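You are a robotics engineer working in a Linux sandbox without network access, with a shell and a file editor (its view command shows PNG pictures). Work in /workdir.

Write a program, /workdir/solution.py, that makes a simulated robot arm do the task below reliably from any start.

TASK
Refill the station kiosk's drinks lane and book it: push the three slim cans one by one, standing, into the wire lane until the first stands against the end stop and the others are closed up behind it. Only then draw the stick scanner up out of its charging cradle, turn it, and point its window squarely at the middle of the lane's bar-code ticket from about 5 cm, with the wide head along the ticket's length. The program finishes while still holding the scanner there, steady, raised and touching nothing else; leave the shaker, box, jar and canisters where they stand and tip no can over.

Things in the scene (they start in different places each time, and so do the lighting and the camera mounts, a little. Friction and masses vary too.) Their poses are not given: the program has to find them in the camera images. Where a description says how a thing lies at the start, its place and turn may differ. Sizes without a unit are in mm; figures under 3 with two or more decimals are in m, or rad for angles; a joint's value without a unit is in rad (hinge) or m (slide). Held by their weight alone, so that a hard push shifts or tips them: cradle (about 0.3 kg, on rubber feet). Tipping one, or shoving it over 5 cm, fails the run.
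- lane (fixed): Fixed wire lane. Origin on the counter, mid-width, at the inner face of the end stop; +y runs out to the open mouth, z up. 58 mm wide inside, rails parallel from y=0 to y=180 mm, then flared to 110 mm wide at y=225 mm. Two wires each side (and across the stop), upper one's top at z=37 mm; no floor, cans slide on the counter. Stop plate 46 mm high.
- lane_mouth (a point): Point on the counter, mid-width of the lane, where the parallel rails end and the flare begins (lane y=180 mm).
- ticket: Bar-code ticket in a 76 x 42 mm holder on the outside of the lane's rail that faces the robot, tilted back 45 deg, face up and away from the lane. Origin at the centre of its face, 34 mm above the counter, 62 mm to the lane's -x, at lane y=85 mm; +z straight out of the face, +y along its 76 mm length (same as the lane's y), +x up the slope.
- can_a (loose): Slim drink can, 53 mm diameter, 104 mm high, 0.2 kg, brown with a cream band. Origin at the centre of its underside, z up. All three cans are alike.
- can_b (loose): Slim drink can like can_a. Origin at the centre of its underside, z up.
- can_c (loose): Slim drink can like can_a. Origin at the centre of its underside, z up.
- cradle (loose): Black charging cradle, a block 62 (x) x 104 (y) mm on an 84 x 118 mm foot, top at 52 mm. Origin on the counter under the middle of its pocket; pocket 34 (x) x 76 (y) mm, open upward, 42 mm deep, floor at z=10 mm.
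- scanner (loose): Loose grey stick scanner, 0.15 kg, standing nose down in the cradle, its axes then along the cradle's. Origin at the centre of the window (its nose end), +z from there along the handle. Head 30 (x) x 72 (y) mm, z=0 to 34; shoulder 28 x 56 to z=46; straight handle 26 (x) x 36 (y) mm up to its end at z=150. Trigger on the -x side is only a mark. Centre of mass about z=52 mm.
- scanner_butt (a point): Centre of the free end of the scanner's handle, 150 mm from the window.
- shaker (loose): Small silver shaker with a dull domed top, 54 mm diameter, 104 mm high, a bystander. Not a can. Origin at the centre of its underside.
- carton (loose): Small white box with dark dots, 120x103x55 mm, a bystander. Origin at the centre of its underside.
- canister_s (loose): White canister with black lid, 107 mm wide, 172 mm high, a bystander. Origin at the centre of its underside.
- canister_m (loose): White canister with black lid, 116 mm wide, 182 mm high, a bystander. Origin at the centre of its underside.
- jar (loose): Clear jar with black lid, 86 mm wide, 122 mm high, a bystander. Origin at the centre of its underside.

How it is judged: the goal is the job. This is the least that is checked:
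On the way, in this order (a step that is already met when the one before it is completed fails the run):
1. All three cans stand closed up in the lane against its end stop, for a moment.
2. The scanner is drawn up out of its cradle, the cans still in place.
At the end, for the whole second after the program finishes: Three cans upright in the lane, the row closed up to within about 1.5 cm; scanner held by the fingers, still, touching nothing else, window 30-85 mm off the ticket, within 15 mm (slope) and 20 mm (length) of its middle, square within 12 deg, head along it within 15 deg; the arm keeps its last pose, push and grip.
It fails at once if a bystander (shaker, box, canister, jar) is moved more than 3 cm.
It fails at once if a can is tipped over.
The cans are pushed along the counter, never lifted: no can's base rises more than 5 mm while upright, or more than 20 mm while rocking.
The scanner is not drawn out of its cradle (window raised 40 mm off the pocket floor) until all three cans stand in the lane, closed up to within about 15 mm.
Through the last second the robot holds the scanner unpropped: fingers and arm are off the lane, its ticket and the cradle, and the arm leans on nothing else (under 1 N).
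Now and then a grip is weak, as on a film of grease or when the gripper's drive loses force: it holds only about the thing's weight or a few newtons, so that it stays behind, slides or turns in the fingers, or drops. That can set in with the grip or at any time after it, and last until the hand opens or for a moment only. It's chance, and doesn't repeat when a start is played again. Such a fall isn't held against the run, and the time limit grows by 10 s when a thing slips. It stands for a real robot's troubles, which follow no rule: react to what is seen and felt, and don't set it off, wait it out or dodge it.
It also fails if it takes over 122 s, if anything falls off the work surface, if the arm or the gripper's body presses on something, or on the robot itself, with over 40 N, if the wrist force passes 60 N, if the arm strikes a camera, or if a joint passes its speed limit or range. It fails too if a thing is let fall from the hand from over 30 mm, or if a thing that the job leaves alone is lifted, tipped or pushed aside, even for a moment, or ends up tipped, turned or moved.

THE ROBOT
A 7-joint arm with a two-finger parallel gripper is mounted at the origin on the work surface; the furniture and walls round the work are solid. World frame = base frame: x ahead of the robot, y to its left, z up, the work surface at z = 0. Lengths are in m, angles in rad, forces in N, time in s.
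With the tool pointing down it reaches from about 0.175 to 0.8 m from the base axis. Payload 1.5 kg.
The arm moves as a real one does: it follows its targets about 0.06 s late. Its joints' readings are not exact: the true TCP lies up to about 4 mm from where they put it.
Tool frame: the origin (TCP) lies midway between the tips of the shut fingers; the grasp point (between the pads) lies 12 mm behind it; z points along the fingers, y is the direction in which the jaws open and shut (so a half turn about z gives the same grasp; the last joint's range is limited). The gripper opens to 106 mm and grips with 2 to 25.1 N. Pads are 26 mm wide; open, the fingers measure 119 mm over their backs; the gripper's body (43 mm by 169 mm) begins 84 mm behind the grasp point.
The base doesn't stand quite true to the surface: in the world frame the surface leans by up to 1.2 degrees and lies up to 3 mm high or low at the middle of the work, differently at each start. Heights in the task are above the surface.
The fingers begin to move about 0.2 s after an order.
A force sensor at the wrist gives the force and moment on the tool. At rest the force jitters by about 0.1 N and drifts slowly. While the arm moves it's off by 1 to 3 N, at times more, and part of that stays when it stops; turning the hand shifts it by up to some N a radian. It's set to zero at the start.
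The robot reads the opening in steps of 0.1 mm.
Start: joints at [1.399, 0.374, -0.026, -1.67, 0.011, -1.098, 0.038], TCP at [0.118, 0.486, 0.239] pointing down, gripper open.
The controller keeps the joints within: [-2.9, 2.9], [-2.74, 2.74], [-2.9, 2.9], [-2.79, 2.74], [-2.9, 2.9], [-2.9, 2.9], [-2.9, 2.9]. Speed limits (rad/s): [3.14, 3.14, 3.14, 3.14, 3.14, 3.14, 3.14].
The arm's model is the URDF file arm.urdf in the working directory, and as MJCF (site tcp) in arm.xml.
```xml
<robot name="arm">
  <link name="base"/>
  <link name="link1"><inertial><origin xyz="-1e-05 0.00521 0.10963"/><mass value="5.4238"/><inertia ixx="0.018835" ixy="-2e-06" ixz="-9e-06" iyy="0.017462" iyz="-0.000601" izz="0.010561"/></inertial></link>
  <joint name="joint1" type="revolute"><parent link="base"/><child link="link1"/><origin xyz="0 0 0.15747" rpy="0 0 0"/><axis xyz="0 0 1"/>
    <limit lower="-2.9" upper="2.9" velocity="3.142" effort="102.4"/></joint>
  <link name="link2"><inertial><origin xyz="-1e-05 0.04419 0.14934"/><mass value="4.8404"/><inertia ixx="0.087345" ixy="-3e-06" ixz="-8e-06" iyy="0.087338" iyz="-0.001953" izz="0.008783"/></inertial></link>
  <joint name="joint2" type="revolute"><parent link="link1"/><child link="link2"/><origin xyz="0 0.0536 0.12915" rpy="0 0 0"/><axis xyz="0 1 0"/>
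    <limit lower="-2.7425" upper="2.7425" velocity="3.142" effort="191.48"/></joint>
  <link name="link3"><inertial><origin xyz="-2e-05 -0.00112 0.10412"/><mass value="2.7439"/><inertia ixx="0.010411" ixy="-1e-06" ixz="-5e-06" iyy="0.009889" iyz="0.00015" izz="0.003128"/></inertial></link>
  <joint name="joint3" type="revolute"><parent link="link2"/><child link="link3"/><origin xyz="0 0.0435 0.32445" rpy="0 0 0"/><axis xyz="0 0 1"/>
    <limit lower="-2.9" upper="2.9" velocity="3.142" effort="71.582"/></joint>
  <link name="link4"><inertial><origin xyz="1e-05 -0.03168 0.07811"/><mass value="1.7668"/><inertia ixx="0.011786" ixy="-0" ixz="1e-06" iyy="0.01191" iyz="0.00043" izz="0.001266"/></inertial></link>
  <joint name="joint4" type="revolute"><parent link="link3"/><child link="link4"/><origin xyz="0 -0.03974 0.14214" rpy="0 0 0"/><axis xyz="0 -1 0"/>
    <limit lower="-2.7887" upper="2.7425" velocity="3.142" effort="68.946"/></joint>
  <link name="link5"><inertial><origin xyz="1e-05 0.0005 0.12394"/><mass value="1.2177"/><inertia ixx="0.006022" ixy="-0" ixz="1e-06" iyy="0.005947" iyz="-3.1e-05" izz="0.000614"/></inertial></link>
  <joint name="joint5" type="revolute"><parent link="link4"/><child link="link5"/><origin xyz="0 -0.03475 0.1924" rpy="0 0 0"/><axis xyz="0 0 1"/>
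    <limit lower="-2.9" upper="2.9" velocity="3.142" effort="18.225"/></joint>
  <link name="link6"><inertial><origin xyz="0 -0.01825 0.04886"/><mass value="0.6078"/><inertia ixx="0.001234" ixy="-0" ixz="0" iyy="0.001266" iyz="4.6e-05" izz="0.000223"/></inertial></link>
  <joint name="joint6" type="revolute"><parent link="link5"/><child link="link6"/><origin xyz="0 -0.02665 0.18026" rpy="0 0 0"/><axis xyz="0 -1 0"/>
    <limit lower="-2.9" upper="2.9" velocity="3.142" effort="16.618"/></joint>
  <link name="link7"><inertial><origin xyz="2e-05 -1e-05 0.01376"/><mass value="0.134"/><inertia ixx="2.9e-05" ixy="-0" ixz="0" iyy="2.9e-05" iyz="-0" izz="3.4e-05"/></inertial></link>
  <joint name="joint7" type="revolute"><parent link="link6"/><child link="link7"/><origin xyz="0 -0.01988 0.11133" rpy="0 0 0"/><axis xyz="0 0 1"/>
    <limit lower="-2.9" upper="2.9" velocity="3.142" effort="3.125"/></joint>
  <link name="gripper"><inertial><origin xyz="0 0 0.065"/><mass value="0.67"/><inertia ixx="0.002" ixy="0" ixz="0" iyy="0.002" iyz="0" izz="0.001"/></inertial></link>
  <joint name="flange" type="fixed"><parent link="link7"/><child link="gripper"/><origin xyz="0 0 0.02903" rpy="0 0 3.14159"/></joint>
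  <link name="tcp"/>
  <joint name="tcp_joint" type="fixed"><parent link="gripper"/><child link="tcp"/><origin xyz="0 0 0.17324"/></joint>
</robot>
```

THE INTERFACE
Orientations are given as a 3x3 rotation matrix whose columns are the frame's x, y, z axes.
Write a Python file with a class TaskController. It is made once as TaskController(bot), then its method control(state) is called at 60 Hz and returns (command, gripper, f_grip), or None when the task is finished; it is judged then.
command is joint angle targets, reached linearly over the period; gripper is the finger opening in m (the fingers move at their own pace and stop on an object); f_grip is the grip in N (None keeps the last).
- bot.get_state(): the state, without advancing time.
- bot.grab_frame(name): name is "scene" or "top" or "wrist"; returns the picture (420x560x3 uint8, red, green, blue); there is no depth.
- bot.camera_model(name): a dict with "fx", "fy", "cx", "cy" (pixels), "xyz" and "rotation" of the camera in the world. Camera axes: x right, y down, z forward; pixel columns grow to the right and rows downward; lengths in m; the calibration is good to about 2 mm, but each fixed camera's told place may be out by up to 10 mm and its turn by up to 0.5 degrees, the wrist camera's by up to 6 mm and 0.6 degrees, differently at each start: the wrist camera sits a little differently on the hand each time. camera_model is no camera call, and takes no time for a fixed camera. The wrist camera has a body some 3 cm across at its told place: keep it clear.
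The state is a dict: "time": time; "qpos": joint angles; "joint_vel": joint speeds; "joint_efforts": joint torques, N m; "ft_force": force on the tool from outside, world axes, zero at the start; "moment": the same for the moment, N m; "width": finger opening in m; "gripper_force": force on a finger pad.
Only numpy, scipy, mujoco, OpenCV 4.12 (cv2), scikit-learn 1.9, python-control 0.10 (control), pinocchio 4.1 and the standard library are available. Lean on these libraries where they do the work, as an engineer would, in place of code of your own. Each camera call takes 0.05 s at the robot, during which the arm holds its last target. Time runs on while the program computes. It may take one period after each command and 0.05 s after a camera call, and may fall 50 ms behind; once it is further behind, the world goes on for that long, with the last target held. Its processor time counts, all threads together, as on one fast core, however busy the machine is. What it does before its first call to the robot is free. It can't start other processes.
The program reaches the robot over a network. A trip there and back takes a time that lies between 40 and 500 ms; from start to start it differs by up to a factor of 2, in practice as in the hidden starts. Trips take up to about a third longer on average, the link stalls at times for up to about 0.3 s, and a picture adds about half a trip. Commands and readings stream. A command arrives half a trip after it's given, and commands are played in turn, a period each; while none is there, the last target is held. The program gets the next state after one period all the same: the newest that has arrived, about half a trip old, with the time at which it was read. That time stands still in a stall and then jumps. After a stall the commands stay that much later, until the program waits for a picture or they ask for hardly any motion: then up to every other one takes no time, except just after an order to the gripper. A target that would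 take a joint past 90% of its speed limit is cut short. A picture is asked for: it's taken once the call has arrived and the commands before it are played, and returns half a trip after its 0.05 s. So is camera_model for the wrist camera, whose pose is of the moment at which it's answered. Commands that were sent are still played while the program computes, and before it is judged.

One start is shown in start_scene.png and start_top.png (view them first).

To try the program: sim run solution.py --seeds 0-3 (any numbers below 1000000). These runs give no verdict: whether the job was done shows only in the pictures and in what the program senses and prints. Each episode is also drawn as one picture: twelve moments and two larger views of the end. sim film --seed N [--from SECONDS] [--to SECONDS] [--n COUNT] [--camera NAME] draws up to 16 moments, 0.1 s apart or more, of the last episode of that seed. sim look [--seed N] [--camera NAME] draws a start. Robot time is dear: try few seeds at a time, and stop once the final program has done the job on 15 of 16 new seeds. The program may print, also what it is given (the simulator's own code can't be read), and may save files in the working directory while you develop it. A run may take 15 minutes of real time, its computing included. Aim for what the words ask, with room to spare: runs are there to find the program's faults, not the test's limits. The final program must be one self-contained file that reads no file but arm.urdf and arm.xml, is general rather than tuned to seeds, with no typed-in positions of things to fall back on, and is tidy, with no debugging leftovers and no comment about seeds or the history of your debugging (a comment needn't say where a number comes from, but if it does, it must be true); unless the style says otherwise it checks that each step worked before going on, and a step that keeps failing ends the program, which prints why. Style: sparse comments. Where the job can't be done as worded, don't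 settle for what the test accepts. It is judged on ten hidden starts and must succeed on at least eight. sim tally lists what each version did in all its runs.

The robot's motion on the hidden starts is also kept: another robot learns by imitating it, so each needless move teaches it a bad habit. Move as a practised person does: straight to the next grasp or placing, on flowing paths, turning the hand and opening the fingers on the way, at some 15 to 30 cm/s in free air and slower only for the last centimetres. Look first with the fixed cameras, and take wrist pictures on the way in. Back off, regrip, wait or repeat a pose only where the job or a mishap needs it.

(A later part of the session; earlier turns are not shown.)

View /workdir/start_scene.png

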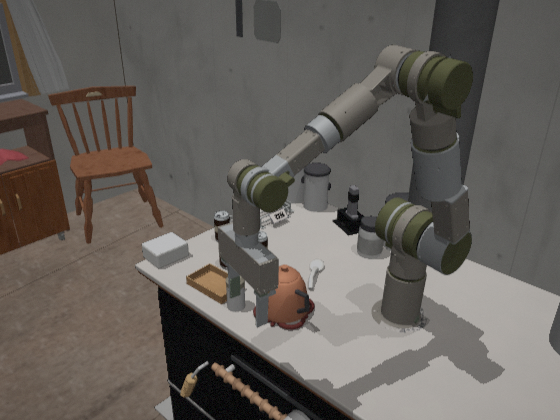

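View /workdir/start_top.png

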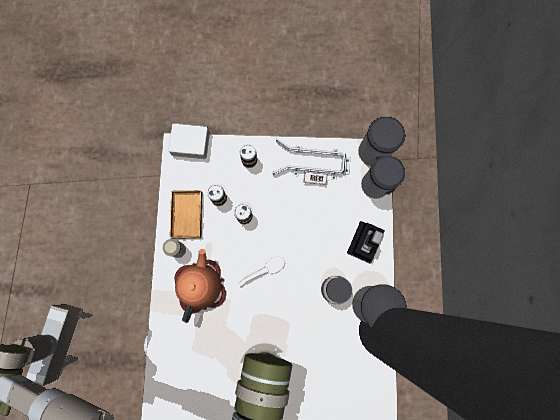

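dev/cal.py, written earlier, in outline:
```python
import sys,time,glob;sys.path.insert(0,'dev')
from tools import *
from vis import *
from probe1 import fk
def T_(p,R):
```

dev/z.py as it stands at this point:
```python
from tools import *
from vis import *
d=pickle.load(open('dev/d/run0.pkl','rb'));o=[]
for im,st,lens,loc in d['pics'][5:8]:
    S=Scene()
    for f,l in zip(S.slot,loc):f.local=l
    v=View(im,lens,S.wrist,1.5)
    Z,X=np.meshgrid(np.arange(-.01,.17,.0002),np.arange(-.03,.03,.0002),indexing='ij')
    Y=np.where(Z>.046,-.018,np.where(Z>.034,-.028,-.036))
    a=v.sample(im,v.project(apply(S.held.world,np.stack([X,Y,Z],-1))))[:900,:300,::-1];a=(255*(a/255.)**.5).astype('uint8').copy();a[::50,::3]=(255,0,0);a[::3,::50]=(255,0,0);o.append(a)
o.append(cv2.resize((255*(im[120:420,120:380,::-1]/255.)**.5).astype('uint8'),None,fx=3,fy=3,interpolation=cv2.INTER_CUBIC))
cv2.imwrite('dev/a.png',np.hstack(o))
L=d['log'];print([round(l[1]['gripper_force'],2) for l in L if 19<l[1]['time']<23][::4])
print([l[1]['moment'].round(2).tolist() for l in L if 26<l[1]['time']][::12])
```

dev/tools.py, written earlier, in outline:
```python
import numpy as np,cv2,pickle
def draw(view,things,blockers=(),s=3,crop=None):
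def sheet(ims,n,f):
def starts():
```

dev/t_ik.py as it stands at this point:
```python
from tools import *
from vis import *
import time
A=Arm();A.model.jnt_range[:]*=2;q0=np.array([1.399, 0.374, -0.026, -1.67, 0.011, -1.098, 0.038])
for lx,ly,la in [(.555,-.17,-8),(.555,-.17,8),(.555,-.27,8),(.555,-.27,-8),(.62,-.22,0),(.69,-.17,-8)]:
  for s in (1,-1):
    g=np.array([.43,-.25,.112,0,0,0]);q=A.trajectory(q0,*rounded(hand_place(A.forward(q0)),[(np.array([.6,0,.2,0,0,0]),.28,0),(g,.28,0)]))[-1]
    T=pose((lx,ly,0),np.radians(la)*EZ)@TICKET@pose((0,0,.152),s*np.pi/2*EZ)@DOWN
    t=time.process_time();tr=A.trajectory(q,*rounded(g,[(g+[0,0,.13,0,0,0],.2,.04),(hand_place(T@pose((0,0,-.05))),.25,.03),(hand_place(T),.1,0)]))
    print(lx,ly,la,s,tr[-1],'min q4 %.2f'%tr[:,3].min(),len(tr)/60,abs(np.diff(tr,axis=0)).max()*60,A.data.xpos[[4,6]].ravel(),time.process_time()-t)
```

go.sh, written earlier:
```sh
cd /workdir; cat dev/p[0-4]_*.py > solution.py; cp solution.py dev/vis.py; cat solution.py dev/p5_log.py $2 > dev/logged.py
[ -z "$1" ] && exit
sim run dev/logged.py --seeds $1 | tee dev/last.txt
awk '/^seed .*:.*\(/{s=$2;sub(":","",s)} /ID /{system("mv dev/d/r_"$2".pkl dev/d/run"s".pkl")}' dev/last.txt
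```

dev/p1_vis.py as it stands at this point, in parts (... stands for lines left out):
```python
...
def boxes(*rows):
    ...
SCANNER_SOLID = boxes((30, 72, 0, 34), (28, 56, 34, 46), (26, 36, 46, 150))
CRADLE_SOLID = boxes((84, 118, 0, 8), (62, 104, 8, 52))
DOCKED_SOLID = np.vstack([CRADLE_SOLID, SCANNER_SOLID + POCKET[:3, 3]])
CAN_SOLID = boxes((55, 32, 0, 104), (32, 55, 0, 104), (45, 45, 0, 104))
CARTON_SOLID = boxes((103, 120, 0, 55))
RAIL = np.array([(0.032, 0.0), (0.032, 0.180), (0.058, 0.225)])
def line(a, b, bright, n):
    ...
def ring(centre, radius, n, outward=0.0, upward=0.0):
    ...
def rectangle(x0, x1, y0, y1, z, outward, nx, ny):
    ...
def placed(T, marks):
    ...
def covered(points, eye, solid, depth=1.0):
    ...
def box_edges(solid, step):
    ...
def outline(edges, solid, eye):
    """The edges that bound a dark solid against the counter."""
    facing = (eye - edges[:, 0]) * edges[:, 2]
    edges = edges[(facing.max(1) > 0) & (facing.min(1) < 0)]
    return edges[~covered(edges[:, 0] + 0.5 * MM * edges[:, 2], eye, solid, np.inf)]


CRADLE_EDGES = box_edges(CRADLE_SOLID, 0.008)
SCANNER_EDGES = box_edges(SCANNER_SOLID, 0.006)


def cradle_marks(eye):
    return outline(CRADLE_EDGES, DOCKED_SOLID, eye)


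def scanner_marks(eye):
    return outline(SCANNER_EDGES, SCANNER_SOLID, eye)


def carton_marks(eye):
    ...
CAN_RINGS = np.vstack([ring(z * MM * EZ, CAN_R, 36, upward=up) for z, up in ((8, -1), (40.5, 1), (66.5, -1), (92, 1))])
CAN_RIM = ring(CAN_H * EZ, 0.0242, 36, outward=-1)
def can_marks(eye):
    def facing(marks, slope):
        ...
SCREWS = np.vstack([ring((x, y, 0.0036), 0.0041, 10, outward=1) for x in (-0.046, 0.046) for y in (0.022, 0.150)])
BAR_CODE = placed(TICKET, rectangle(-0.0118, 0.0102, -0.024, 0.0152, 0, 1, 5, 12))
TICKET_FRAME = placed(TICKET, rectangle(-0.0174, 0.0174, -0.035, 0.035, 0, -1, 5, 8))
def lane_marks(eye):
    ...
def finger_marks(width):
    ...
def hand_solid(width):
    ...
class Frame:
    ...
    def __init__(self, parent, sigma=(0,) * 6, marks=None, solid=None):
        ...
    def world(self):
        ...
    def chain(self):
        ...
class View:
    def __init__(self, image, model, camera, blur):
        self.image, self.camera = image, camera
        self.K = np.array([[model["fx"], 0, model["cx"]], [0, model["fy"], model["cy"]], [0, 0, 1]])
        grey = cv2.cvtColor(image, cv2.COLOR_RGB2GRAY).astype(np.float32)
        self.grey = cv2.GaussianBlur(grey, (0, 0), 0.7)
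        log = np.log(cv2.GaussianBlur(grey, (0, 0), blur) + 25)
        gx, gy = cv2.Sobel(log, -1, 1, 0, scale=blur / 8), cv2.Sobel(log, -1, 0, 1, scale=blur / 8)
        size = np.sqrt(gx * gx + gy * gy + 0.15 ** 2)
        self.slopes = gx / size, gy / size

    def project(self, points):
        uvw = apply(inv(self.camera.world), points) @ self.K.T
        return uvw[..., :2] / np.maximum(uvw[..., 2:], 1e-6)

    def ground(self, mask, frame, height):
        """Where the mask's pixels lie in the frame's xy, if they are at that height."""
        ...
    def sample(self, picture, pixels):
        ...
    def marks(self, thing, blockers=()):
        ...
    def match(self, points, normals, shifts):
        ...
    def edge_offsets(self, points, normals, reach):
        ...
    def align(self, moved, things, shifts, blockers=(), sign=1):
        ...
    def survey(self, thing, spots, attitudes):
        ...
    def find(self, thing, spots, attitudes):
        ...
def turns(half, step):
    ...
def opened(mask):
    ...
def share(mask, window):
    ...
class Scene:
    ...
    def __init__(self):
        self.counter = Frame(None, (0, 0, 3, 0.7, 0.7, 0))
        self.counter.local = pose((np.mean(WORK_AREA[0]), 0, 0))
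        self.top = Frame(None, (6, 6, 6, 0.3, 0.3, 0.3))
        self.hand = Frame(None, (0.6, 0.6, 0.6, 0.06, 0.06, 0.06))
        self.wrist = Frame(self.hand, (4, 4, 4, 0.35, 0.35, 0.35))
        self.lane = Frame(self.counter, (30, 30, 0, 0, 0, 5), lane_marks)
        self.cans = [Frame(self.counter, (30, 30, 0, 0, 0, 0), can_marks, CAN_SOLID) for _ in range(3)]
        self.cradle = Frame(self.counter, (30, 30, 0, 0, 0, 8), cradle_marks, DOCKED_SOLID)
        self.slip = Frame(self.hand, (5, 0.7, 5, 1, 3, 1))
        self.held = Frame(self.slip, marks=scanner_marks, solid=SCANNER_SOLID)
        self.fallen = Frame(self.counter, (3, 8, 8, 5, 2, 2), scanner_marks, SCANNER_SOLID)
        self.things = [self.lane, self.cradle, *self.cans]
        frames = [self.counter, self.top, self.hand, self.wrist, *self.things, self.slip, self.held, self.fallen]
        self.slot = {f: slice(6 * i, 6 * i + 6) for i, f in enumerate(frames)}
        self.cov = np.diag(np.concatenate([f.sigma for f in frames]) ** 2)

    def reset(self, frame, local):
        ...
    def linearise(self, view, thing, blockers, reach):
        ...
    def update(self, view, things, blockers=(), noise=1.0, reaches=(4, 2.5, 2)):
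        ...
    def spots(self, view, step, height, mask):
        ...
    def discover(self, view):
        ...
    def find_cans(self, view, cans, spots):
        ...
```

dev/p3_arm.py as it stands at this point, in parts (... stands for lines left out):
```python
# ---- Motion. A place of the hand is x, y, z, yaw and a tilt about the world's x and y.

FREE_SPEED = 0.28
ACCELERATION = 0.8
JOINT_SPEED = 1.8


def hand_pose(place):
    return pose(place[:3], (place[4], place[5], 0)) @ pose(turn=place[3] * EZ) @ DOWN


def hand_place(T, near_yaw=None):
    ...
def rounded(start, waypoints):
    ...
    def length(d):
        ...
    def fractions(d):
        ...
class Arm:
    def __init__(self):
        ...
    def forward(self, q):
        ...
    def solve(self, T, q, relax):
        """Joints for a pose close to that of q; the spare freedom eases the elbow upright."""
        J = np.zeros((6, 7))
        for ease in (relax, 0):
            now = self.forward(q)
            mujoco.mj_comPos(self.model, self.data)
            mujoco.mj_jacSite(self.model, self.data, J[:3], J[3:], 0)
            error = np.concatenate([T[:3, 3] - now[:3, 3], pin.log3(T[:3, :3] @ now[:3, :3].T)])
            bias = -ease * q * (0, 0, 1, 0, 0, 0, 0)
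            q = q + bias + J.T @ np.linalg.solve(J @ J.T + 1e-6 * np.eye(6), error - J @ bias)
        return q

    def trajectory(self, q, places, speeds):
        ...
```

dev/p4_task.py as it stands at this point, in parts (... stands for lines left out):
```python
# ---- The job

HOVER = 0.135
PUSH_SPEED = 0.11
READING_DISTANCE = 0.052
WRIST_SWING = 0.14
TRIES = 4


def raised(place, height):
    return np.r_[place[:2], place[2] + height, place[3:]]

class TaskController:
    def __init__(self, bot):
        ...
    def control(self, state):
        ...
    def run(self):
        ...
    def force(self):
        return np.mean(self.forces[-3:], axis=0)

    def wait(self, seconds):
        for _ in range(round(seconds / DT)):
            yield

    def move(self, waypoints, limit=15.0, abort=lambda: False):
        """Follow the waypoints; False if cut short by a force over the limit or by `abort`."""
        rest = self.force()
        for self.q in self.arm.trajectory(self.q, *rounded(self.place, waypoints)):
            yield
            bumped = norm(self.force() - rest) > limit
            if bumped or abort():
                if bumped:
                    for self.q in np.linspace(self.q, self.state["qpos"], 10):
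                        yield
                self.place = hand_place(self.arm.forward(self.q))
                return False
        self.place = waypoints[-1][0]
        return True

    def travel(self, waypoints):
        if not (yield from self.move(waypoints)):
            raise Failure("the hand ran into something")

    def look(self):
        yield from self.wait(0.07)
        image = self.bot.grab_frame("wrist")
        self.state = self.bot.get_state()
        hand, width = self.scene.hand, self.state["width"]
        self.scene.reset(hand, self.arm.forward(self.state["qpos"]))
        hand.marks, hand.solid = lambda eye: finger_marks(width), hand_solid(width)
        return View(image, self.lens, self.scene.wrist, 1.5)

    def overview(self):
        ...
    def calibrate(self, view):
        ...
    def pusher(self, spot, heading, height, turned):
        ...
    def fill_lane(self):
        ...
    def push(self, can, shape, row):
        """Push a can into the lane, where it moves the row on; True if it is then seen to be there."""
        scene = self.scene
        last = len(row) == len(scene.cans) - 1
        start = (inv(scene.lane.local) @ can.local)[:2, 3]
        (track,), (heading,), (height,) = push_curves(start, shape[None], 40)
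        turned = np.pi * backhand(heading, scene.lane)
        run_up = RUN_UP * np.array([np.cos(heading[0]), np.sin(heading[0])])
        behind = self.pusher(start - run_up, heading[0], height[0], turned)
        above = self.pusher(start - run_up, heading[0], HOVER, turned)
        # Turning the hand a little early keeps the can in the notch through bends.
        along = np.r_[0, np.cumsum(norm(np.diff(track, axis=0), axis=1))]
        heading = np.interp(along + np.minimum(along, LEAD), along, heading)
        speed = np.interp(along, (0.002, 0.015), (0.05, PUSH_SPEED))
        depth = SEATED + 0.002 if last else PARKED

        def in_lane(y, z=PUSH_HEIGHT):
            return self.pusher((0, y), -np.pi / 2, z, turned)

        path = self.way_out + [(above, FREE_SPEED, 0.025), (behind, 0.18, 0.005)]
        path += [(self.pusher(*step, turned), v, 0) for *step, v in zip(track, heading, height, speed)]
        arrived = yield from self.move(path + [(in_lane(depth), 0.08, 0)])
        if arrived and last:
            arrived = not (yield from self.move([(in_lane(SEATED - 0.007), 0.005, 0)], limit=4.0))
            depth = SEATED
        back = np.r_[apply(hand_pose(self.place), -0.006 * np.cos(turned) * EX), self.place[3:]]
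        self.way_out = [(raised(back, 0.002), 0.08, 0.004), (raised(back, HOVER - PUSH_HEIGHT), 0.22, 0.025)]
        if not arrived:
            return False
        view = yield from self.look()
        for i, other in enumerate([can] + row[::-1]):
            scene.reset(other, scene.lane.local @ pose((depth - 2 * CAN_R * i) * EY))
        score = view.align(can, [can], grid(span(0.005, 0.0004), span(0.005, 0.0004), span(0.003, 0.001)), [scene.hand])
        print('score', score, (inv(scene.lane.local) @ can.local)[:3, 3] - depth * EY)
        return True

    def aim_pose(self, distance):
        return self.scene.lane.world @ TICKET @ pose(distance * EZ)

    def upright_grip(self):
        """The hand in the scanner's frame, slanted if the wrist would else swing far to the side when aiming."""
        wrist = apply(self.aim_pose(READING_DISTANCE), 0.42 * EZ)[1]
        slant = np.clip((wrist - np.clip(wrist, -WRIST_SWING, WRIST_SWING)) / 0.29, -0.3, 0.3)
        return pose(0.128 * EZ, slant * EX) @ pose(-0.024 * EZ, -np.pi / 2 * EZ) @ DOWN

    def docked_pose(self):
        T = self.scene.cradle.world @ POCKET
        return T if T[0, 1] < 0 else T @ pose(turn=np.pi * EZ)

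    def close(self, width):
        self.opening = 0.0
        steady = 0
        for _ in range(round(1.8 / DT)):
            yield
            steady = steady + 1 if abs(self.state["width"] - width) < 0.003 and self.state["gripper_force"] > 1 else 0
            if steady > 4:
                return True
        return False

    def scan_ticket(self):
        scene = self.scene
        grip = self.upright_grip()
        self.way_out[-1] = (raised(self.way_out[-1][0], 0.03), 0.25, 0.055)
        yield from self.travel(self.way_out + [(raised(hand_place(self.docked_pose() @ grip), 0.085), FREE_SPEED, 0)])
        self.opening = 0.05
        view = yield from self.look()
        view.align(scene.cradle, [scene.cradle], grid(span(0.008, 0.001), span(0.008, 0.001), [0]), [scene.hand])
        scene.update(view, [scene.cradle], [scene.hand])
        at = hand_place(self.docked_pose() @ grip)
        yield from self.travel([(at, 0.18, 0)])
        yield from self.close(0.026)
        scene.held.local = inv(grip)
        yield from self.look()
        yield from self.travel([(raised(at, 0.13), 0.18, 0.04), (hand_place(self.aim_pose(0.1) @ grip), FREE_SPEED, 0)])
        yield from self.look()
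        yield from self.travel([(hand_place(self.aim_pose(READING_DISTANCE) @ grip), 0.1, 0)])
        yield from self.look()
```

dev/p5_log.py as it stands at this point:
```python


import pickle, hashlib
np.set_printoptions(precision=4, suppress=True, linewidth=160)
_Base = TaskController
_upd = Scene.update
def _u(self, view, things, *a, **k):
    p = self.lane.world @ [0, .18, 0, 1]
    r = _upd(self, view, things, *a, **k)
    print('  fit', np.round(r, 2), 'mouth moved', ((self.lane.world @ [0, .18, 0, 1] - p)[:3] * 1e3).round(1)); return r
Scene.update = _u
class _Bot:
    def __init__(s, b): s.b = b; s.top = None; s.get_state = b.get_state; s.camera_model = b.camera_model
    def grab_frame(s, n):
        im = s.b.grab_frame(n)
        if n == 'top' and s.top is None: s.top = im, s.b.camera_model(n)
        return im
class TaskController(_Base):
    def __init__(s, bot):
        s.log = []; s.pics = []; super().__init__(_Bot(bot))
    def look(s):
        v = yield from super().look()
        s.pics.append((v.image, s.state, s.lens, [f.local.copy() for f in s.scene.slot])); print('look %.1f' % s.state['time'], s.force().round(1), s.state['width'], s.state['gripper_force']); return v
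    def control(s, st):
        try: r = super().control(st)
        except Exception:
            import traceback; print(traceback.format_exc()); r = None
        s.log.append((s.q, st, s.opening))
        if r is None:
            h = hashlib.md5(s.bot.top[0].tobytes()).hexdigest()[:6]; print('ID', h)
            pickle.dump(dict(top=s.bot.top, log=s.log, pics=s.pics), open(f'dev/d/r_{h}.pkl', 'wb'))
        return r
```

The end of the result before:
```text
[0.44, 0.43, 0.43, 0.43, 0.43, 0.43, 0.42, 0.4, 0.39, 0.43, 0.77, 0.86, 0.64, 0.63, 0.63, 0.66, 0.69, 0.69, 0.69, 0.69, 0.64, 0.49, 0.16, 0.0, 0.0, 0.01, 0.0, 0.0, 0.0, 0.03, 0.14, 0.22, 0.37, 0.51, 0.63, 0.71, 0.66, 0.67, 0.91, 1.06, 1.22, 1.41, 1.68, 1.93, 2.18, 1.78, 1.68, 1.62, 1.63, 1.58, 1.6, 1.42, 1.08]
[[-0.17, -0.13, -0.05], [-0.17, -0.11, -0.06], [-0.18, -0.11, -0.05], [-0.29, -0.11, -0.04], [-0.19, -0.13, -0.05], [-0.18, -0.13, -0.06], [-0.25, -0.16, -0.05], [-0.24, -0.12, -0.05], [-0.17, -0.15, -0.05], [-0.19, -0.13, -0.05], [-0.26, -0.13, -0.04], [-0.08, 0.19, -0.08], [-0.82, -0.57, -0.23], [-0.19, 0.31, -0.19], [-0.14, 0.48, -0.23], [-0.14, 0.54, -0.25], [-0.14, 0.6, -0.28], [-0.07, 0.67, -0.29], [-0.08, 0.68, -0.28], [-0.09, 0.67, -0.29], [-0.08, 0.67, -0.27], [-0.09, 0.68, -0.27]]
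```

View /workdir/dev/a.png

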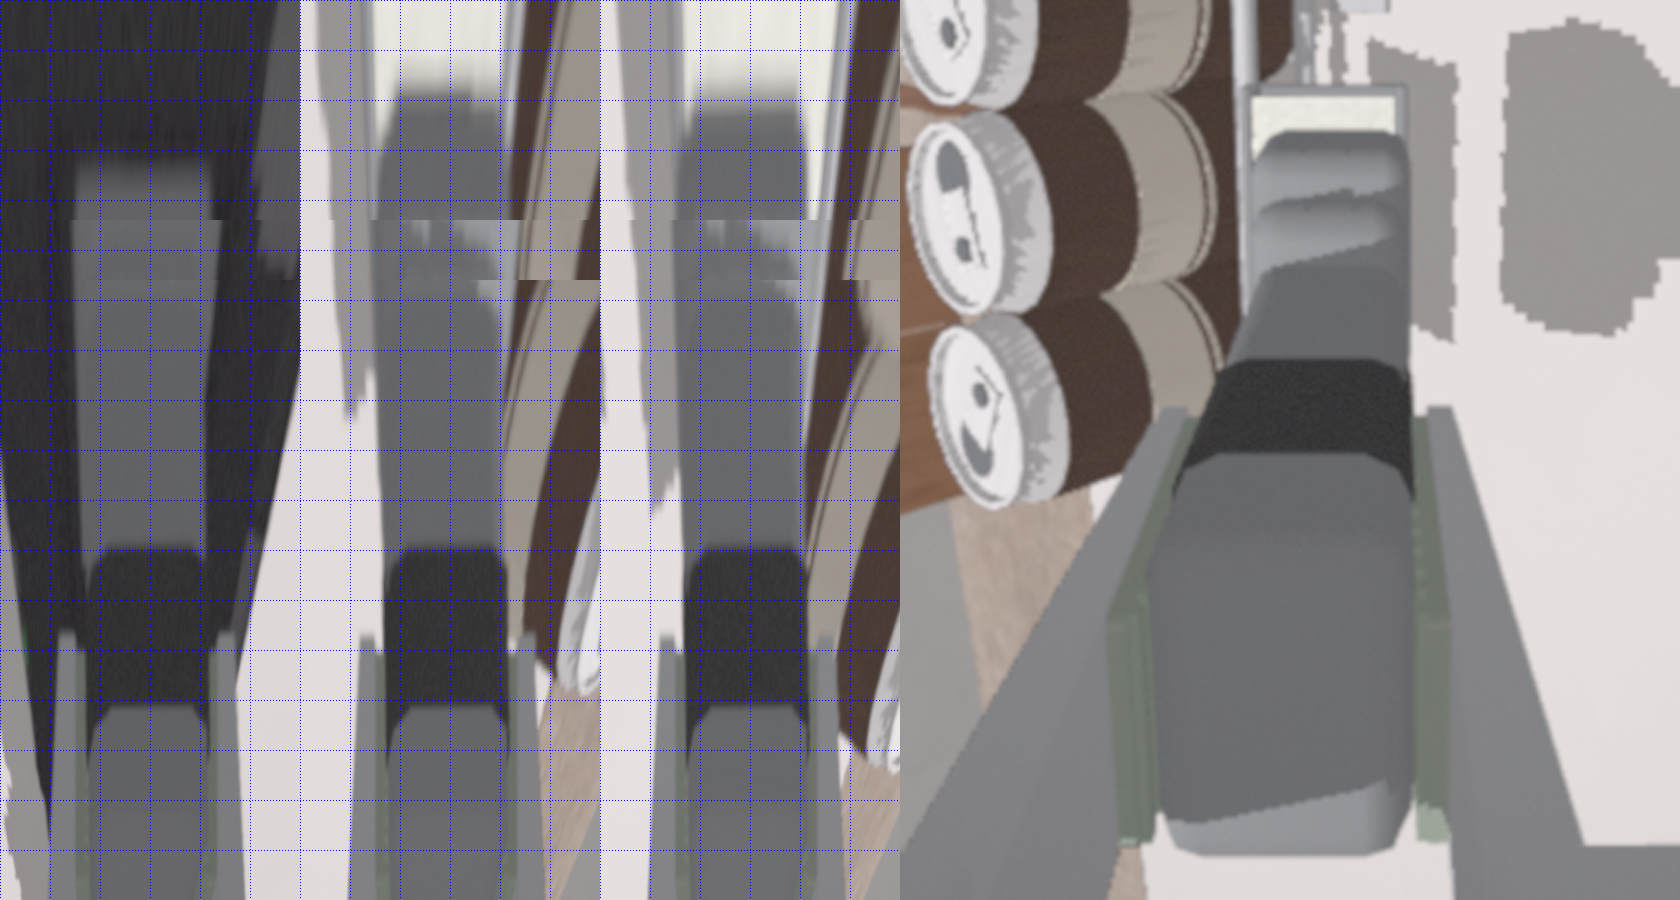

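```bash
cd /workdir; cat > dev/z.py <<'E'
from cal import *
o=[]
for f in sorted(glob.glob('dev/d/[cp]_*')):
    S,views,_=load(f,False);v=views[-1][0];T=S.cradle.world@POCKET;eye=apply(inv(T),v.camera.world[:3,3]);print(eye)
    Z,X=np.meshgrid(np.arange(.07,.17,.0002),np.arange(-.03,.03,.0002),indexing='ij')
    P=np.stack([0*X+.013*np.sign(eye[0]),X,Z],-1) if abs(eye[0])>abs(eye[1]) else np.stack([X,0*X+.018*np.sign(eye[1]),Z],-1)
    Y,X=np.meshgrid(np.arange(-.03,.03,.0002),np.arange(-.03,.03,.0002),indexing='ij')
    a=np.vstack([v.sample(v.image,v.project(apply(T,p)))[:n,:300,::-1] for p,n in((P,500),(np.stack([X*np.sign(eye[0]),Y*np.sign(eye[1]),0*X+.15],-1),300))])
    a=(255*(a/255.)**.5).astype('uint8').copy();a[:500:50,::3]=(255,0,0);cv2.rectangle(a,(85,560),(215,740),(0,0,255));o.append(a)
cv2.imwrite('dev/a.png',np.hstack(o))
E
OPENBLAS_NUM_THREADS=1 python dev/z.py
```

View /workdir/dev/a.png

```text
[ 0.135 -0.003  0.356]
[ 0.12  -0.028  0.354]
[-0.097  0.098  0.355]
[-0.095  0.105  0.354]
[-0.02   0.037  0.357]
[-0.012  0.062  0.359]
```

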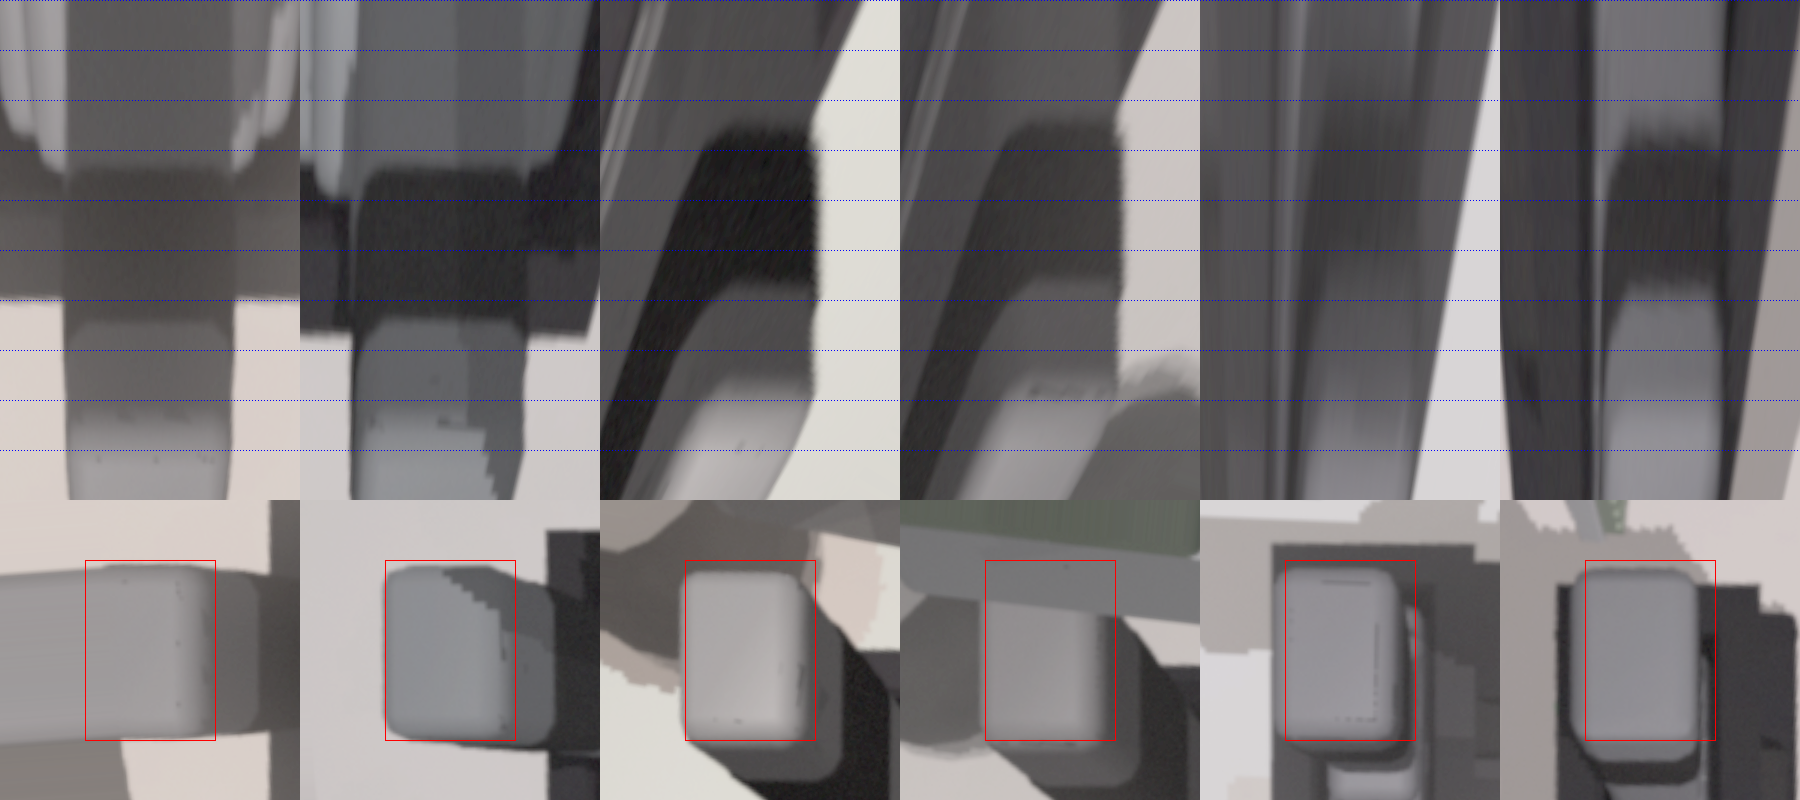

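```bash
cd /workdir; python - <<'E'
s=open('dev/p1_vis.py').read()
s=s.replace('''    return outline(SCANNER_EDGES, SCANNER_SOLID, eye)
''','''    edges = outline(SCANNER_EDGES, SCANNER_SOLID, eye)
    across = unit(np.cross(edges[:, 1], edges[:, 0] - eye))
    across *= np.sign((across * edges[:, 2]).sum(1, keepdims=True))
    edges[:, 0] += 0.004 * (across - edges[:, 2])  # its edges are rounded
    sides = unit(np.cross(SCANNER_BAND[:, 1], EZ))
    sides *= (sides * SCANNER_BAND[:, 0]).sum(1, keepdims=True)
    return np.vstack([edges, SCANNER_BAND[(unit(eye - SCANNER_BAND[:, 0]) * unit(sides)).sum(1) > 0.07]])
''')
s=s.replace("SCANNER_EDGES = box_edges(SCANNER_SOLID, 0.006)\n","""SCANNER_EDGES = box_edges(SCANNER_SOLID, 0.006)
SCANNER_BAND = np.vstack([rectangle(-0.013, 0.013, -0.018, 0.018, z, 0, 6, 6) + (0 * EZ, 0 * EZ, up * EZ)
                          for z, up in ((0.100, -1), (0.130, 1))])
""")
s=s.replace("Frame(self.counter, (3, 8, 8, 5, 2, 2), scanner_marks","Frame(self.counter, (6, 6, 6, 4, 4, 4), scanner_marks")
s=s.rstrip()+'''

    def track_held(self, view):
        """Follow the scanner in the fingers; gives how far its window has moved, or None if it is not seen."""
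        before = self.held.local
        shifts = grid(span(0.012, 0.001), [0], np.arange(-0.006, 0.045, 0.0015))
        options = []
        for angle in np.radians(span(40, 2)):
            self.slip.local = pose(-0.02 * EZ, angle * EY) @ pose(0.02 * EZ)
            scores = view.match(*view.marks(self.held, [self.hand]), shifts @ self.hand.local[:3, :3].T)
            scores -= norm(shifts, axis=1) + 0.2 * abs(angle)
            options.append((scores.max(), pose(shifts[scores.argmax()]) @ self.slip.local))
        score, slip = max(options, key=lambda option: option[0])
        self.reset(self.slip, slip)
        self.update(view, [self.held], [self.hand])
        self.held.local, self.slip.local = self.slip.local @ before, np.eye(4)
        return norm((self.held.local - before)[:3, 3]) if score > 0.25 else None

    def refind_fallen(self, view):
        blockers, middle = [self.hand, *self.cans], pose(SCANNER_LENGTH / 2 * EZ)
        start, options = self.fallen.local @ middle, []
        level = unit(np.cross(start[:3, 2], EZ))
        shifts = grid(span(0.009, 0.0015), span(0.009, 0.0015), span(0.006, 0.006))
        for yaw, pitch in np.radians(grid(span(6, 1.5), span(5, 5))):
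            self.fallen.local = rigid(start[:3, 3], pin.exp3(yaw * EZ + pitch * level) @ start[:3, :3]) @ inv(middle)
            options.append((view.align(self.fallen, [self.fallen], shifts, blockers) - 0.3 * abs(pitch), self.fallen.local))
        score, self.fallen.local = max(options, key=lambda option: option[0])
        if score > 0.4:
            self.update(view, [self.fallen], blockers)
        return score > 0.4

    def find_fallen(self, view):
        """Look for the scanner lying on its side, flat or with one end propped up."""
        dark = view.grey < 0.65 * np.percentile(view.grey, 85)
        blurred, options = View(view.image, view.model, view.camera, 3.0), []
        for pitch in np.radians((0, -18, 18)):
            height = 0.014 + 0.075 * abs(pitch)
            spots = self.spots(view, 0.005, height, share(dark, 19) > 0.9) + height * EZ
            points = apply(inv(self.hand.local) @ self.counter.local, spots)
            spots = spots[~covered(points, self.wrist.local[:3, 3], self.hand.solid)]
            lying = pose(turn=(pitch - np.pi / 2) * EY) @ pose(-SCANNER_LENGTH / 2 * EZ)
            score = blurred.find(self.fallen, spots, [T @ lying for T in turns(176, 8)])
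            options.append((score - 0.15 * abs(pitch), self.fallen.local))
        self.reset(self.fallen, max(options, key=lambda option: option[0])[1])
        return self.refind_fallen(view)


'''
s=s.replace("self.image, self.camera = image, camera","self.image, self.model, self.camera = image, model, camera")
open('dev/p1_vis.py','w').write(s)

s=open('dev/p3_arm.py').read()
s=s.replace("bias = -ease * q * (0, 0, 1, 0, 0, 0, 0)","bias = -ease * (q * (0, 0, 1, 0, 0, 0, 0) + (q - np.clip(q, -2.55, 2.55)) * (0, 0, 0, 0, 15, 0, 15))")
s=s.replace("the spare freedom eases the elbow upright.","the spare freedom keeps the elbow upright and the wrist in range.")
s=s.replace("JOINT_SPEED = 1.8","JOINT_SPEED = 2.0")
open('dev/p3_arm.py','w').write(s)

s=open('dev/p4_task.py').read()
s=s.replace("return np.mean(self.forces[-3:], axis=0)","return np.median(self.forces[-5:], axis=0)")
s=s.replace("limit=15.0","limit=12.0")
s=s.replace('''            bumped = norm(self.force() - rest) > limit
''','''            rest += DT * (self.force() - rest) * min(1.5, norm(self.state["joint_vel"]))  # the sensor's zero follows the pose
            bumped = norm(self.force() - rest) > limit
''')
s=s.replace("depth = SEATED + 0.002 if last else PARKED","depth = SEATED if last else PARKED")
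a=s.index("        arrived = yield from self.move(path");b=s.index("        back = np.r_")
s=s[:a]+'''        path += [(in_lane(depth + 0.003), 0.09, 0), (in_lane(depth - 0.004 * last), 0.03, 0)]
        arrived = yield from self.move(path)
        if arrived:
            view = yield from self.look()
            scene.reset(can, scene.lane.local @ pose(depth * EY))
            arrived = view.align(can, [can], grid(span(0.004, 0.0004), span(0.004, 0.0004), [0]), [scene.hand]) > 0.3
        if arrived and last and self.state["gripper_force"] < 0.4:
            arrived = not (yield from self.move([(in_lane(depth - 0.014), 0.008, 0)], limit=3.5))
        for i, other in enumerate(row[::-1], 1):
            scene.reset(other, scene.lane.local @ pose((depth - 2 * CAN_R * i) * EY))
'''+s[b:]
a=s.index("        if not arrived:\n            return False");b=s.index("    def aim_pose")
s=s[:a]+"        return arrived\n\n"+s[b:]
a=s.index("    def close(self")
s=s[:a]+'''    def scan_ticket(self):
        self.way_out[-1] = (raised(self.way_out[-1][0], 0.03), 0.25, 0.055)
        holding = yield from self.take_docked()
        for _ in range(TRIES):
            if holding and (yield from self.present()):
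                return
            print("The scanner slipped; taking it again")
            holding = yield from self.regrip() if holding and not self.lost() else self.retrieve()
        raise Failure("cannot keep hold of the scanner")

    def lost(self):
        return self.state["width"] < self.hold_width - 0.004

    def release(self, opening):
        self.opening = opening
        for _ in range(round(1.5 / DT)):
            if self.state["width"] > opening - 0.006:
                break
            yield

    def grasp(self, scanner, grip, width):
        """Go down to the handle and close on it; True if the fingers stop at its width and bear on it."""
        self.scene.held.local, self.hold_width = inv(grip), width
        if not (yield from self.move([(hand_place(scanner @ grip, self.place[3]), 0.18, 0)], limit=7.0)):
            return False
        self.opening, steady = 0.0, 0
        for _ in range(round(1.3 / DT)):
            yield
            firm = abs(self.state["width"] - width) < 0.003 and self.state["gripper_force"] > 0.5 * self.grip
            steady = steady + 1 if firm else 0
            if steady > 2:
                return True
        return False

    def take_docked(self):
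        scene, grip = self.scene, self.upright_grip()

        def open_once_clear():
            if self.arm.forward(self.q)[2, 3] > CAN_H:
                self.opening = 0.054

        yield from self.travel(self.way_out + [(raised(hand_place(self.docked_pose() @ grip), 0.08), FREE_SPEED, 0)], open_once_clear)
        self.way_out = []
        view = yield from self.look()
        scene.reset(scene.cradle, scene.cradle.local)
        if view.align(scene.cradle, [scene.cradle], grid(span(0.015, 0.001), span(0.015, 0.001), [0]), [scene.hand]) < 0.2:
            raise Failure("the cradle is not where it was seen")
        scene.update(view, [scene.cradle], [scene.hand], 1.0, (6, 4, 2.5, 2))
        return (yield from self.grasp(self.docked_pose(), grip, 0.026))

    def aim(self):
        return hand_place(self.aim_pose(READING_DISTANCE) @ inv(self.scene.held.local))

    def present(self):
        """Carry the scanner to the ticket; True once two pictures running show it still in the fingers."""
        lifted = np.r_[self.place[:2], max(self.place[2] + 0.12, 0.19), self.place[3:]]
        if not (yield from self.move([(lifted, 0.2, 0.055), (self.aim(), 0.22, 0)], abort=self.lost)):
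            return False
        tolerance, slips = 0.005, 0
        while True:
            moved = self.scene.track_held((yield from self.look()))
            if moved is None or self.lost():
                return False
            if moved < tolerance:
                if tolerance < 0.005:
                    return True
            else:
                slips += 1
                if slips > 1 or inv(self.scene.held.local)[2, 3] > SCANNER_LENGTH - 0.018:
                    return False
                if not (yield from self.move([(self.aim(), 0.1, 0)], abort=self.lost)):
                    return False
            tolerance = 0.002

    def regrip(self):
        """Stand the scanner on the free counter beside the lane's mouth and take a fresh hold."""
        scene = self.scene
        upright = self.hold_width < 0.03
        rest = scene.lane.world @ (pose((-0.125, 0.19, 0)) if upright else pose((-0.11, 0.15, 0.016), np.pi / 2 * EZ) @ LYING)
        down = hand_place(rest @ inv(scene.held.local))
        yield from self.move([(raised(down, 0.09), 0.2, 0.02), (raised(down, 0.025), 0.12, 0), (raised(down, -0.002), 0.04, 0)],
                             limit=7.0, abort=self.lost)
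        if self.lost() or not upright or norm((self.place - down)[:2]) > 0.005:
            return (yield from self.retrieve())
        yield from self.release(0.042)
        return (yield from self.grasp(rest, self.upright_grip(), 0.026))

    def retrieve(self):
        """Look for a scanner that got away, and take it from the counter or else from its cradle."""
        scene = self.scene
        yield from self.release(0.062)
        middle = (self.place[:2] + self.aim_pose(0.1)[:2, 3]) / 2
        lookout = np.r_[middle - (0.05, 0), 0.3, 0, 0, -0.1]
        yield from self.travel([(np.r_[self.place[:2], 0.24, self.place[3:]], 0.2, 0.03), (lookout, FREE_SPEED, 0)])
        if not scene.find_fallen((yield from self.look())):
            return (yield from self.take_docked())
        yield from self.travel([(raised(hand_place(scene.fallen.world @ LYING_GRIP), 0.13), FREE_SPEED, 0)])
        scene.refind_fallen((yield from self.look()))
        return (yield from self.grasp(scene.fallen.world, LYING_GRIP, 0.036))
'''
s=s.replace('''    def travel(self, waypoints):
        if not (yield from self.move(waypoints)):''','''    def travel(self, waypoints, each_period=lambda: None):
        if not (yield from self.move(waypoints, abort=each_period)):''')
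s=s.replace("TRIES = 4\n","TRIES = 4\nLYING = pose(turn=-np.pi / 2 * EY)\nLYING_GRIP = inv(LYING) @ pose((-0.068, 0, -0.006), -0.26 * EY) @ DOWN\n")
s=s.replace("pose((-0.11, 0.15, 0.016), np.pi / 2 * EZ)","pose((-0.125, 0.17, 0.016), -np.pi / 2 * EZ)")
open('dev/p4_task.py','w').write(s)
s=open('dev/p5_log.py').read()
s=s.replace("class _Bot:","""_al = View.align
def _a(self, m, th, *a, **k):
    p = m.world[:3, 3].copy(); r = _al(self, m, th, *a, **k)
    if th[0].marks is not scanner_marks: print('  align %.2f' % r, ((m.world[:3, 3] - p) * 1e3).round(1), end='')
    return r
View.align = _a
_th = Scene.track_held
def _t(self, v):
    b = self.held.local; r = _th(self, v); D = self.held.local @ inv(b); print('  held', r and round(r * 1e3, 1), (D[:3, 3] * 1e3).round(1), np.degrees(pin.log3(D[:3, :3])).round(1), end=''); return r
Scene.track_held = _t
class _Bot:""")
s=s.replace("print('  fit', np.round(r, 2), 'mouth moved', ((self.lane.world @ [0, .18, 0, 1] - p)[:3] * 1e3).round(1))","print('  fit', np.round(r, 2), end='')")
s=s.replace("print('look %.1f' % s.state['time'], s.force().round(1), s.state['width'], s.state['gripper_force'])","print('\\nlook %.1f w %.1f g %.1f' % (s.state['time'], s.state['width'] * 1e3, s.state['gripper_force']), end='')")
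s=s.replace("print('ID', h)","print('\\nID', h)")
s=s.replace("    def control(s, st):","""    def move(s, *a, **k):
        r = yield from super().move(*a, **k)
        if not r: print('\\nCUT %.1f' % s.state['time'], s.place, s.state['width'])
        return r
    def control(s, st):""")
open('dev/p5_log.py','w').write(s)
E
bash dev/go.sh; cat > dev/t_held.py <<'E'
from tools import *
from logged import *
import sys,time
for n in sys.argv[1:]:
  d=pickle.load(open(f'dev/d/run{n}.pkl','rb'))
  for im,st,lens,loc in d['pics'][-2:]:
    S=Scene();S.cov*=1e-4
    for f,l in zip(S.slot,loc):f.local=l
    S.hand.solid=hand_solid(st['width']);t=time.process_time();v=View(im,lens,S.wrist,1.5);S.track_held(v);print(time.process_time()-t,v.match(*v.marks(S.held,[S.hand]),np.zeros((1,3))))
E
cat > dev/t_ik.py <<'E'
from tools import *
from vis import *
A=Arm();q0=np.array([1.399, 0.374, -0.026, -1.67, 0.011, -1.098, 0.038]);rng=np.random.default_rng(0);R=[]
q0=A.trajectory(q0,*rounded(hand_place(A.forward(q0)),[(np.array([.6,0,.2,0,0,0]),.28,0)]))[-1]
for k in range(400):
    lx,ly,la=rng.uniform((.555,-.29,-10),(.7,-.16,10));C=TaskController.__new__(TaskController);C.scene=S=Scene();S.counter.local=np.eye(4)
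    S.lane.local=pose((lx,ly,0),np.radians(la)*EZ);S.cradle.local=pose(rng.uniform((.37,-.34,0),(.51,-.17,0)),rng.uniform(1,2.15)*EZ)
    grip=C.upright_grip();S.held.local=inv(grip);g=hand_place(C.docked_pose()@grip)
    try:
        q=A.trajectory(q0,*rounded(hand_place(A.forward(q0)),[(g,.28,0)]))[-1]
        tr=A.trajectory(q,*rounded(g,[(raised(g,.12),.2,.055),(C.aim(),.22,0)]))
    except Failure: print('fail',lx,ly,la);continue
    co=grid((-.015,.015),(-.036,.036),[0]);mz=1;mc=1
    for x in tr[::3]:
        P=apply(A.forward(x)@inv(grip),co);Q=apply(inv(S.cradle.world),P)
        over=((abs(Q[:,:2])>(.0175,.0385)).any(1))&(abs(Q[:,:2])<(.045,.065)).all(1)
        if over.any():mz=min(mz,Q[over,2].min())
        Q=apply(inv(S.lane.world@TICKET),P);mc=min(mc,Q[:,2].min())
    R.append([len(tr)/60,abs(np.diff(tr,axis=0)).max()*60,abs(np.diff(tr,2,axis=0)).max()*3600,norm((A.forward(tr[-1])-hand_pose(C.aim()))),mz,mc,*tr[-1]])
print(np.percentile(R,[0,5,50,95,100],axis=0))
E
export OPENBLAS_NUM_THREADS=1; python dev/t_held.py 0; python dev/t_ik.py
```

```text
  fit [0.66]  held 37.1 [-4.   0.4 12.9] [ -0.5 -18.1   0.3]0.06696263700000005 [0.5612]
  fit [0.68]  held 2.5 [-1.2 -0.2  1.9] [-0.9  0.2 -0.2]0.06351849500000006 [0.5254]
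fail 0.5710263859139674 -0.1610731639167685 -9.566350525521647
[[ 1.767  2.     7.956  0.     0.059 -0.049 -1.478  0.215 -0.26  -2.718  0.427 -0.697 -1.534]
 [ 1.967  2.     8.141  0.     0.06  -0.019 -1.104  0.301 -0.172 -2.581  0.814 -0.648 -1.466]
 [ 2.167  2.    13.036  0.     0.093  0.046 -0.646  0.358 -0.07  -2.425  2.172 -0.532 -1.136]
 [ 2.568  2.    20.169  0.     0.098  0.052 -0.363  0.423  1.101 -2.268  2.457  0.5    0.652]
 [ 2.883  2.    38.716  0.     0.098  0.052 -0.157  0.465  1.599 -2.209  2.697  0.642  1.119]]
```

```bash
cd /workdir; python - <<'E'
s=open('dev/p1_vis.py').read()
a=s.index("    def track_held");b=s.index("    def refind_fallen")
s=s[:a]+'''    def best_slip(self, view, about, angles, across, along):
        """(score, slip) for each turn about the jaws' axis; small slips are preferred."""
        shifts, options = grid(across, [0], along), []
        for angle in np.radians(angles):
            self.slip.local = about @ pose(-0.02 * EZ, angle * EY) @ pose(0.02 * EZ)
            points, normals = view.marks(self.held, [self.hand])
            sides = abs(normals @ self.hand.local[:3, 1]) > 0.5  # these say little, as they slide along themselves
            scores = sum(weight * view.match(points[part], normals[part], shifts @ self.hand.local[:3, :3].T)
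                         for weight, part in ((0.3, sides), (0.7, ~sides)))
            scores -= abs(shifts + self.slip.local[:3, 3]) @ (5, 0, 1) + 0.25 * abs(self.slip.local[0, 2])
            options.append((scores.max(), pose(shifts[scores.argmax()]) @ self.slip.local))
        return sorted(options, key=lambda option: -option[0])

    def track_held(self, view, fresh=False):
        """Follow the scanner in the fingers; gives how far its window has moved, or None if it is not seen."""
        before, none = self.held.local, np.eye(4)
        if fresh:
            score, slip = self.best_slip(view, none, [0], span(0.004, 0.0002), span(0.002, 0.0005))[0]
        else:
            score, slip = self.best_slip(view, none, [0], span(0.0004, 0.0002), span(0.001, 0.0005))[0]
            rough = self.best_slip(view.blurred(), none, span(39, 3), span(0.012, 0.0008), np.arange(-0.004, 0.045, 0.0015))
            for _, about in rough[:5]:
                other = self.best_slip(view, about, span(1, 1), span(0.001, 0.0002), span(0.002, 0.0005))[0]
                if other[0] > score + 0.05:
                    score, slip = other[0] - 0.05, other[1]
        self.reset(self.slip, slip)
        self.update(view, [self.held], [self.hand], 1.0, (3, 2))
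        self.held.local, self.slip.local = self.slip.local @ before, none
        return norm((self.held.local - before)[:3, 3]) if score > 0.15 else None

'''+s[b:]
s=s.replace("    def project(self","    def blurred(self):\n        return View(self.image, self.model, self.camera, 3.0)\n\n    def project(self")
s=s.replace("View(view.image, view.model, view.camera, 3.0), []","view.blurred(), []")
s=s.replace("(5, 0.7, 5, 1, 3, 1)","(0.7, 0.5, 1, 0.7, 0.5, 0.7)")
open('dev/p1_vis.py','w').write(s)
s=open('dev/p4_task.py').read()
a=s.index('        """The hand in the scanner');b=s.index("        return pose(0.128")
s=s[:a]+'''        """The hand in the scanner's frame. A slant along the head keeps the wrist, when aiming,
        from lining up with the forearm and from swinging far out to the side."""
        aim = self.aim_pose(READING_DISTANCE + 0.42)
        shift = max(MIN_WRIST_SWING - inv(aim)[1, 3], min(MAX_WRIST_SWING + aim[1, 3], 0))
        slant = np.clip(shift / 0.29, -0.3, 0.3)
'''+s[b:]
s=s.replace("WRIST_SWING = 0.14","MIN_WRIST_SWING, MAX_WRIST_SWING = 0.11, 0.16")
s=s.replace('''            if steady > 2:
                return True''','''            if steady > 2:
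                self.scene.track_held((yield from self.look(settle=0)), fresh=True)
                return True''')
s=s.replace("    def look(self):\n        yield from self.wait(0.07)\n","    def look(self, settle=4):\n        yield from range(settle)\n")
a=s.index("    def wait(");b=s.index("    def move(");s=s[:a]+s[b:]
s=s.replace('''    def aim(self):
        return hand_place(self.aim_pose(READING_DISTANCE) @''','''    def aim(self, distance=READING_DISTANCE):
        return hand_place(self.aim_pose(distance) @''')
s=s.replace("[(lifted, 0.2, 0.055), (self.aim(), 0.22, 0)]","[(lifted, 0.2, 0.055), (self.aim(0.095), 0.25, 0.02), (self.aim(), 0.14, 0)]")
open('dev/p4_task.py','w').write(s)
s=open('dev/t_ik.py').read()
s=s.replace("(C.aim(),.22,0)","(C.aim(.095),.25,.02),(C.aim(),.14,0)").replace("Q=apply(inv(S.lane.world@TICKET),P);mc=min(mc,Q[:,2].min())","Q=apply(inv(S.lane.world),P);mc=min(mc,norm(Q-np.clip(Q,(-.027,0,0),(.027,.16,.104)),axis=1).min(),norm(Q-np.clip(Q,(-.07,.04,0),(.027,.125,.045)),axis=1).min())")
open('dev/t_ik.py','w').write(s)
s=open('dev/p5_log.py').read()
s=s.replace("def _t(self, v):","def _t(self, v, **k):").replace("_th(self, v)","_th(self, v, **k)").replace("def look(s):","def look(s, **k):").replace("super().look()","super().look(**k)").replace("round(1), end=''); return r\nScene.track","round(1), v.match(*v.marks(self.held, [self.hand]), np.zeros((1, 3))).round(2), end=''); return r\nScene.track")
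open('dev/p5_log.py','w').write(s)
E
cat > dev/t_held.py <<'E'
from tools import *
from logged import *
import sys,time
for n in sys.argv[1:]:
  d=pickle.load(open(f'dev/d/run{n}.pkl','rb'));H=None
  for im,st,lens,loc in [p for p in d['pics'] if p[1]['gripper_force']>10]:
    S=Scene();S.cov*=1e-4
    for f,l in zip(S.slot,loc):f.local=l
    if H is not None:S.held.local=H
    S.hand.solid=hand_solid(st['width']);t=time.process_time();v=View(im,lens,S.wrist,1.5);S.track_held(v,fresh=H is None);H=S.held.local;print(' %.2f'%(time.process_time()-t))
  import io,contextlib;e=[]
  for dz,a in [(.005,0),(.01,0),(.02,0),(.005,8),(.01,-8),(.015,15),(.005,-20)]:
    S.held.local=inv(pose((0,0,dz-.02),np.radians(a)*EY)@pose(.02*EZ))@H
    with contextlib.redirect_stdout(io.StringIO()):S.track_held(v)
    e.append(norm((S.held.local-H)[:3,3])*1e3)
  print(n,'recover err',np.round(e,1))
E
bash dev/go.sh; export OPENBLAS_NUM_THREADS=1; python dev/t_held.py 0; python dev/t_ik.py
```

```text
  fit [0.32]  held 3.4 [ 0.9  0.2 -3.2] [-0.1  0.2  0. ] [-0.05] 0.02
  fit [0.64]  held 1.3 [-0.1  0.3 -0.5] [-0.2 -0.5 -0.2] [0.43] 0.09
  fit [0.76]  held 0.3 [-0.1 -0.   0.1] [-0.  -0.1 -0. ] [0.56] 0.09
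0 recover err [ 2.2  9.   2.2  2.   0.1 33.8  0. ]
[[ 1.933  2.     6.236  0.     0.06   0.    -0.894  0.301 -0.192 -2.547  1.711 -0.753 -1.465]
 [ 2.033  2.     7.486  0.     0.06   0.022 -0.789  0.324 -0.161 -2.494  1.813 -0.693 -1.338]
 [ 2.2    2.    11.689  0.     0.098  0.041 -0.63   0.375 -0.078 -2.359  1.977 -0.573 -1.013]
 [ 2.433  2.    18.193  0.     0.099  0.041 -0.515  0.434 -0.005 -2.222  2.208 -0.446 -0.726]
 [ 2.567  2.    19.812  0.     0.106  0.041 -0.457  0.468  0.026 -2.177  2.331 -0.394 -0.635]]
```

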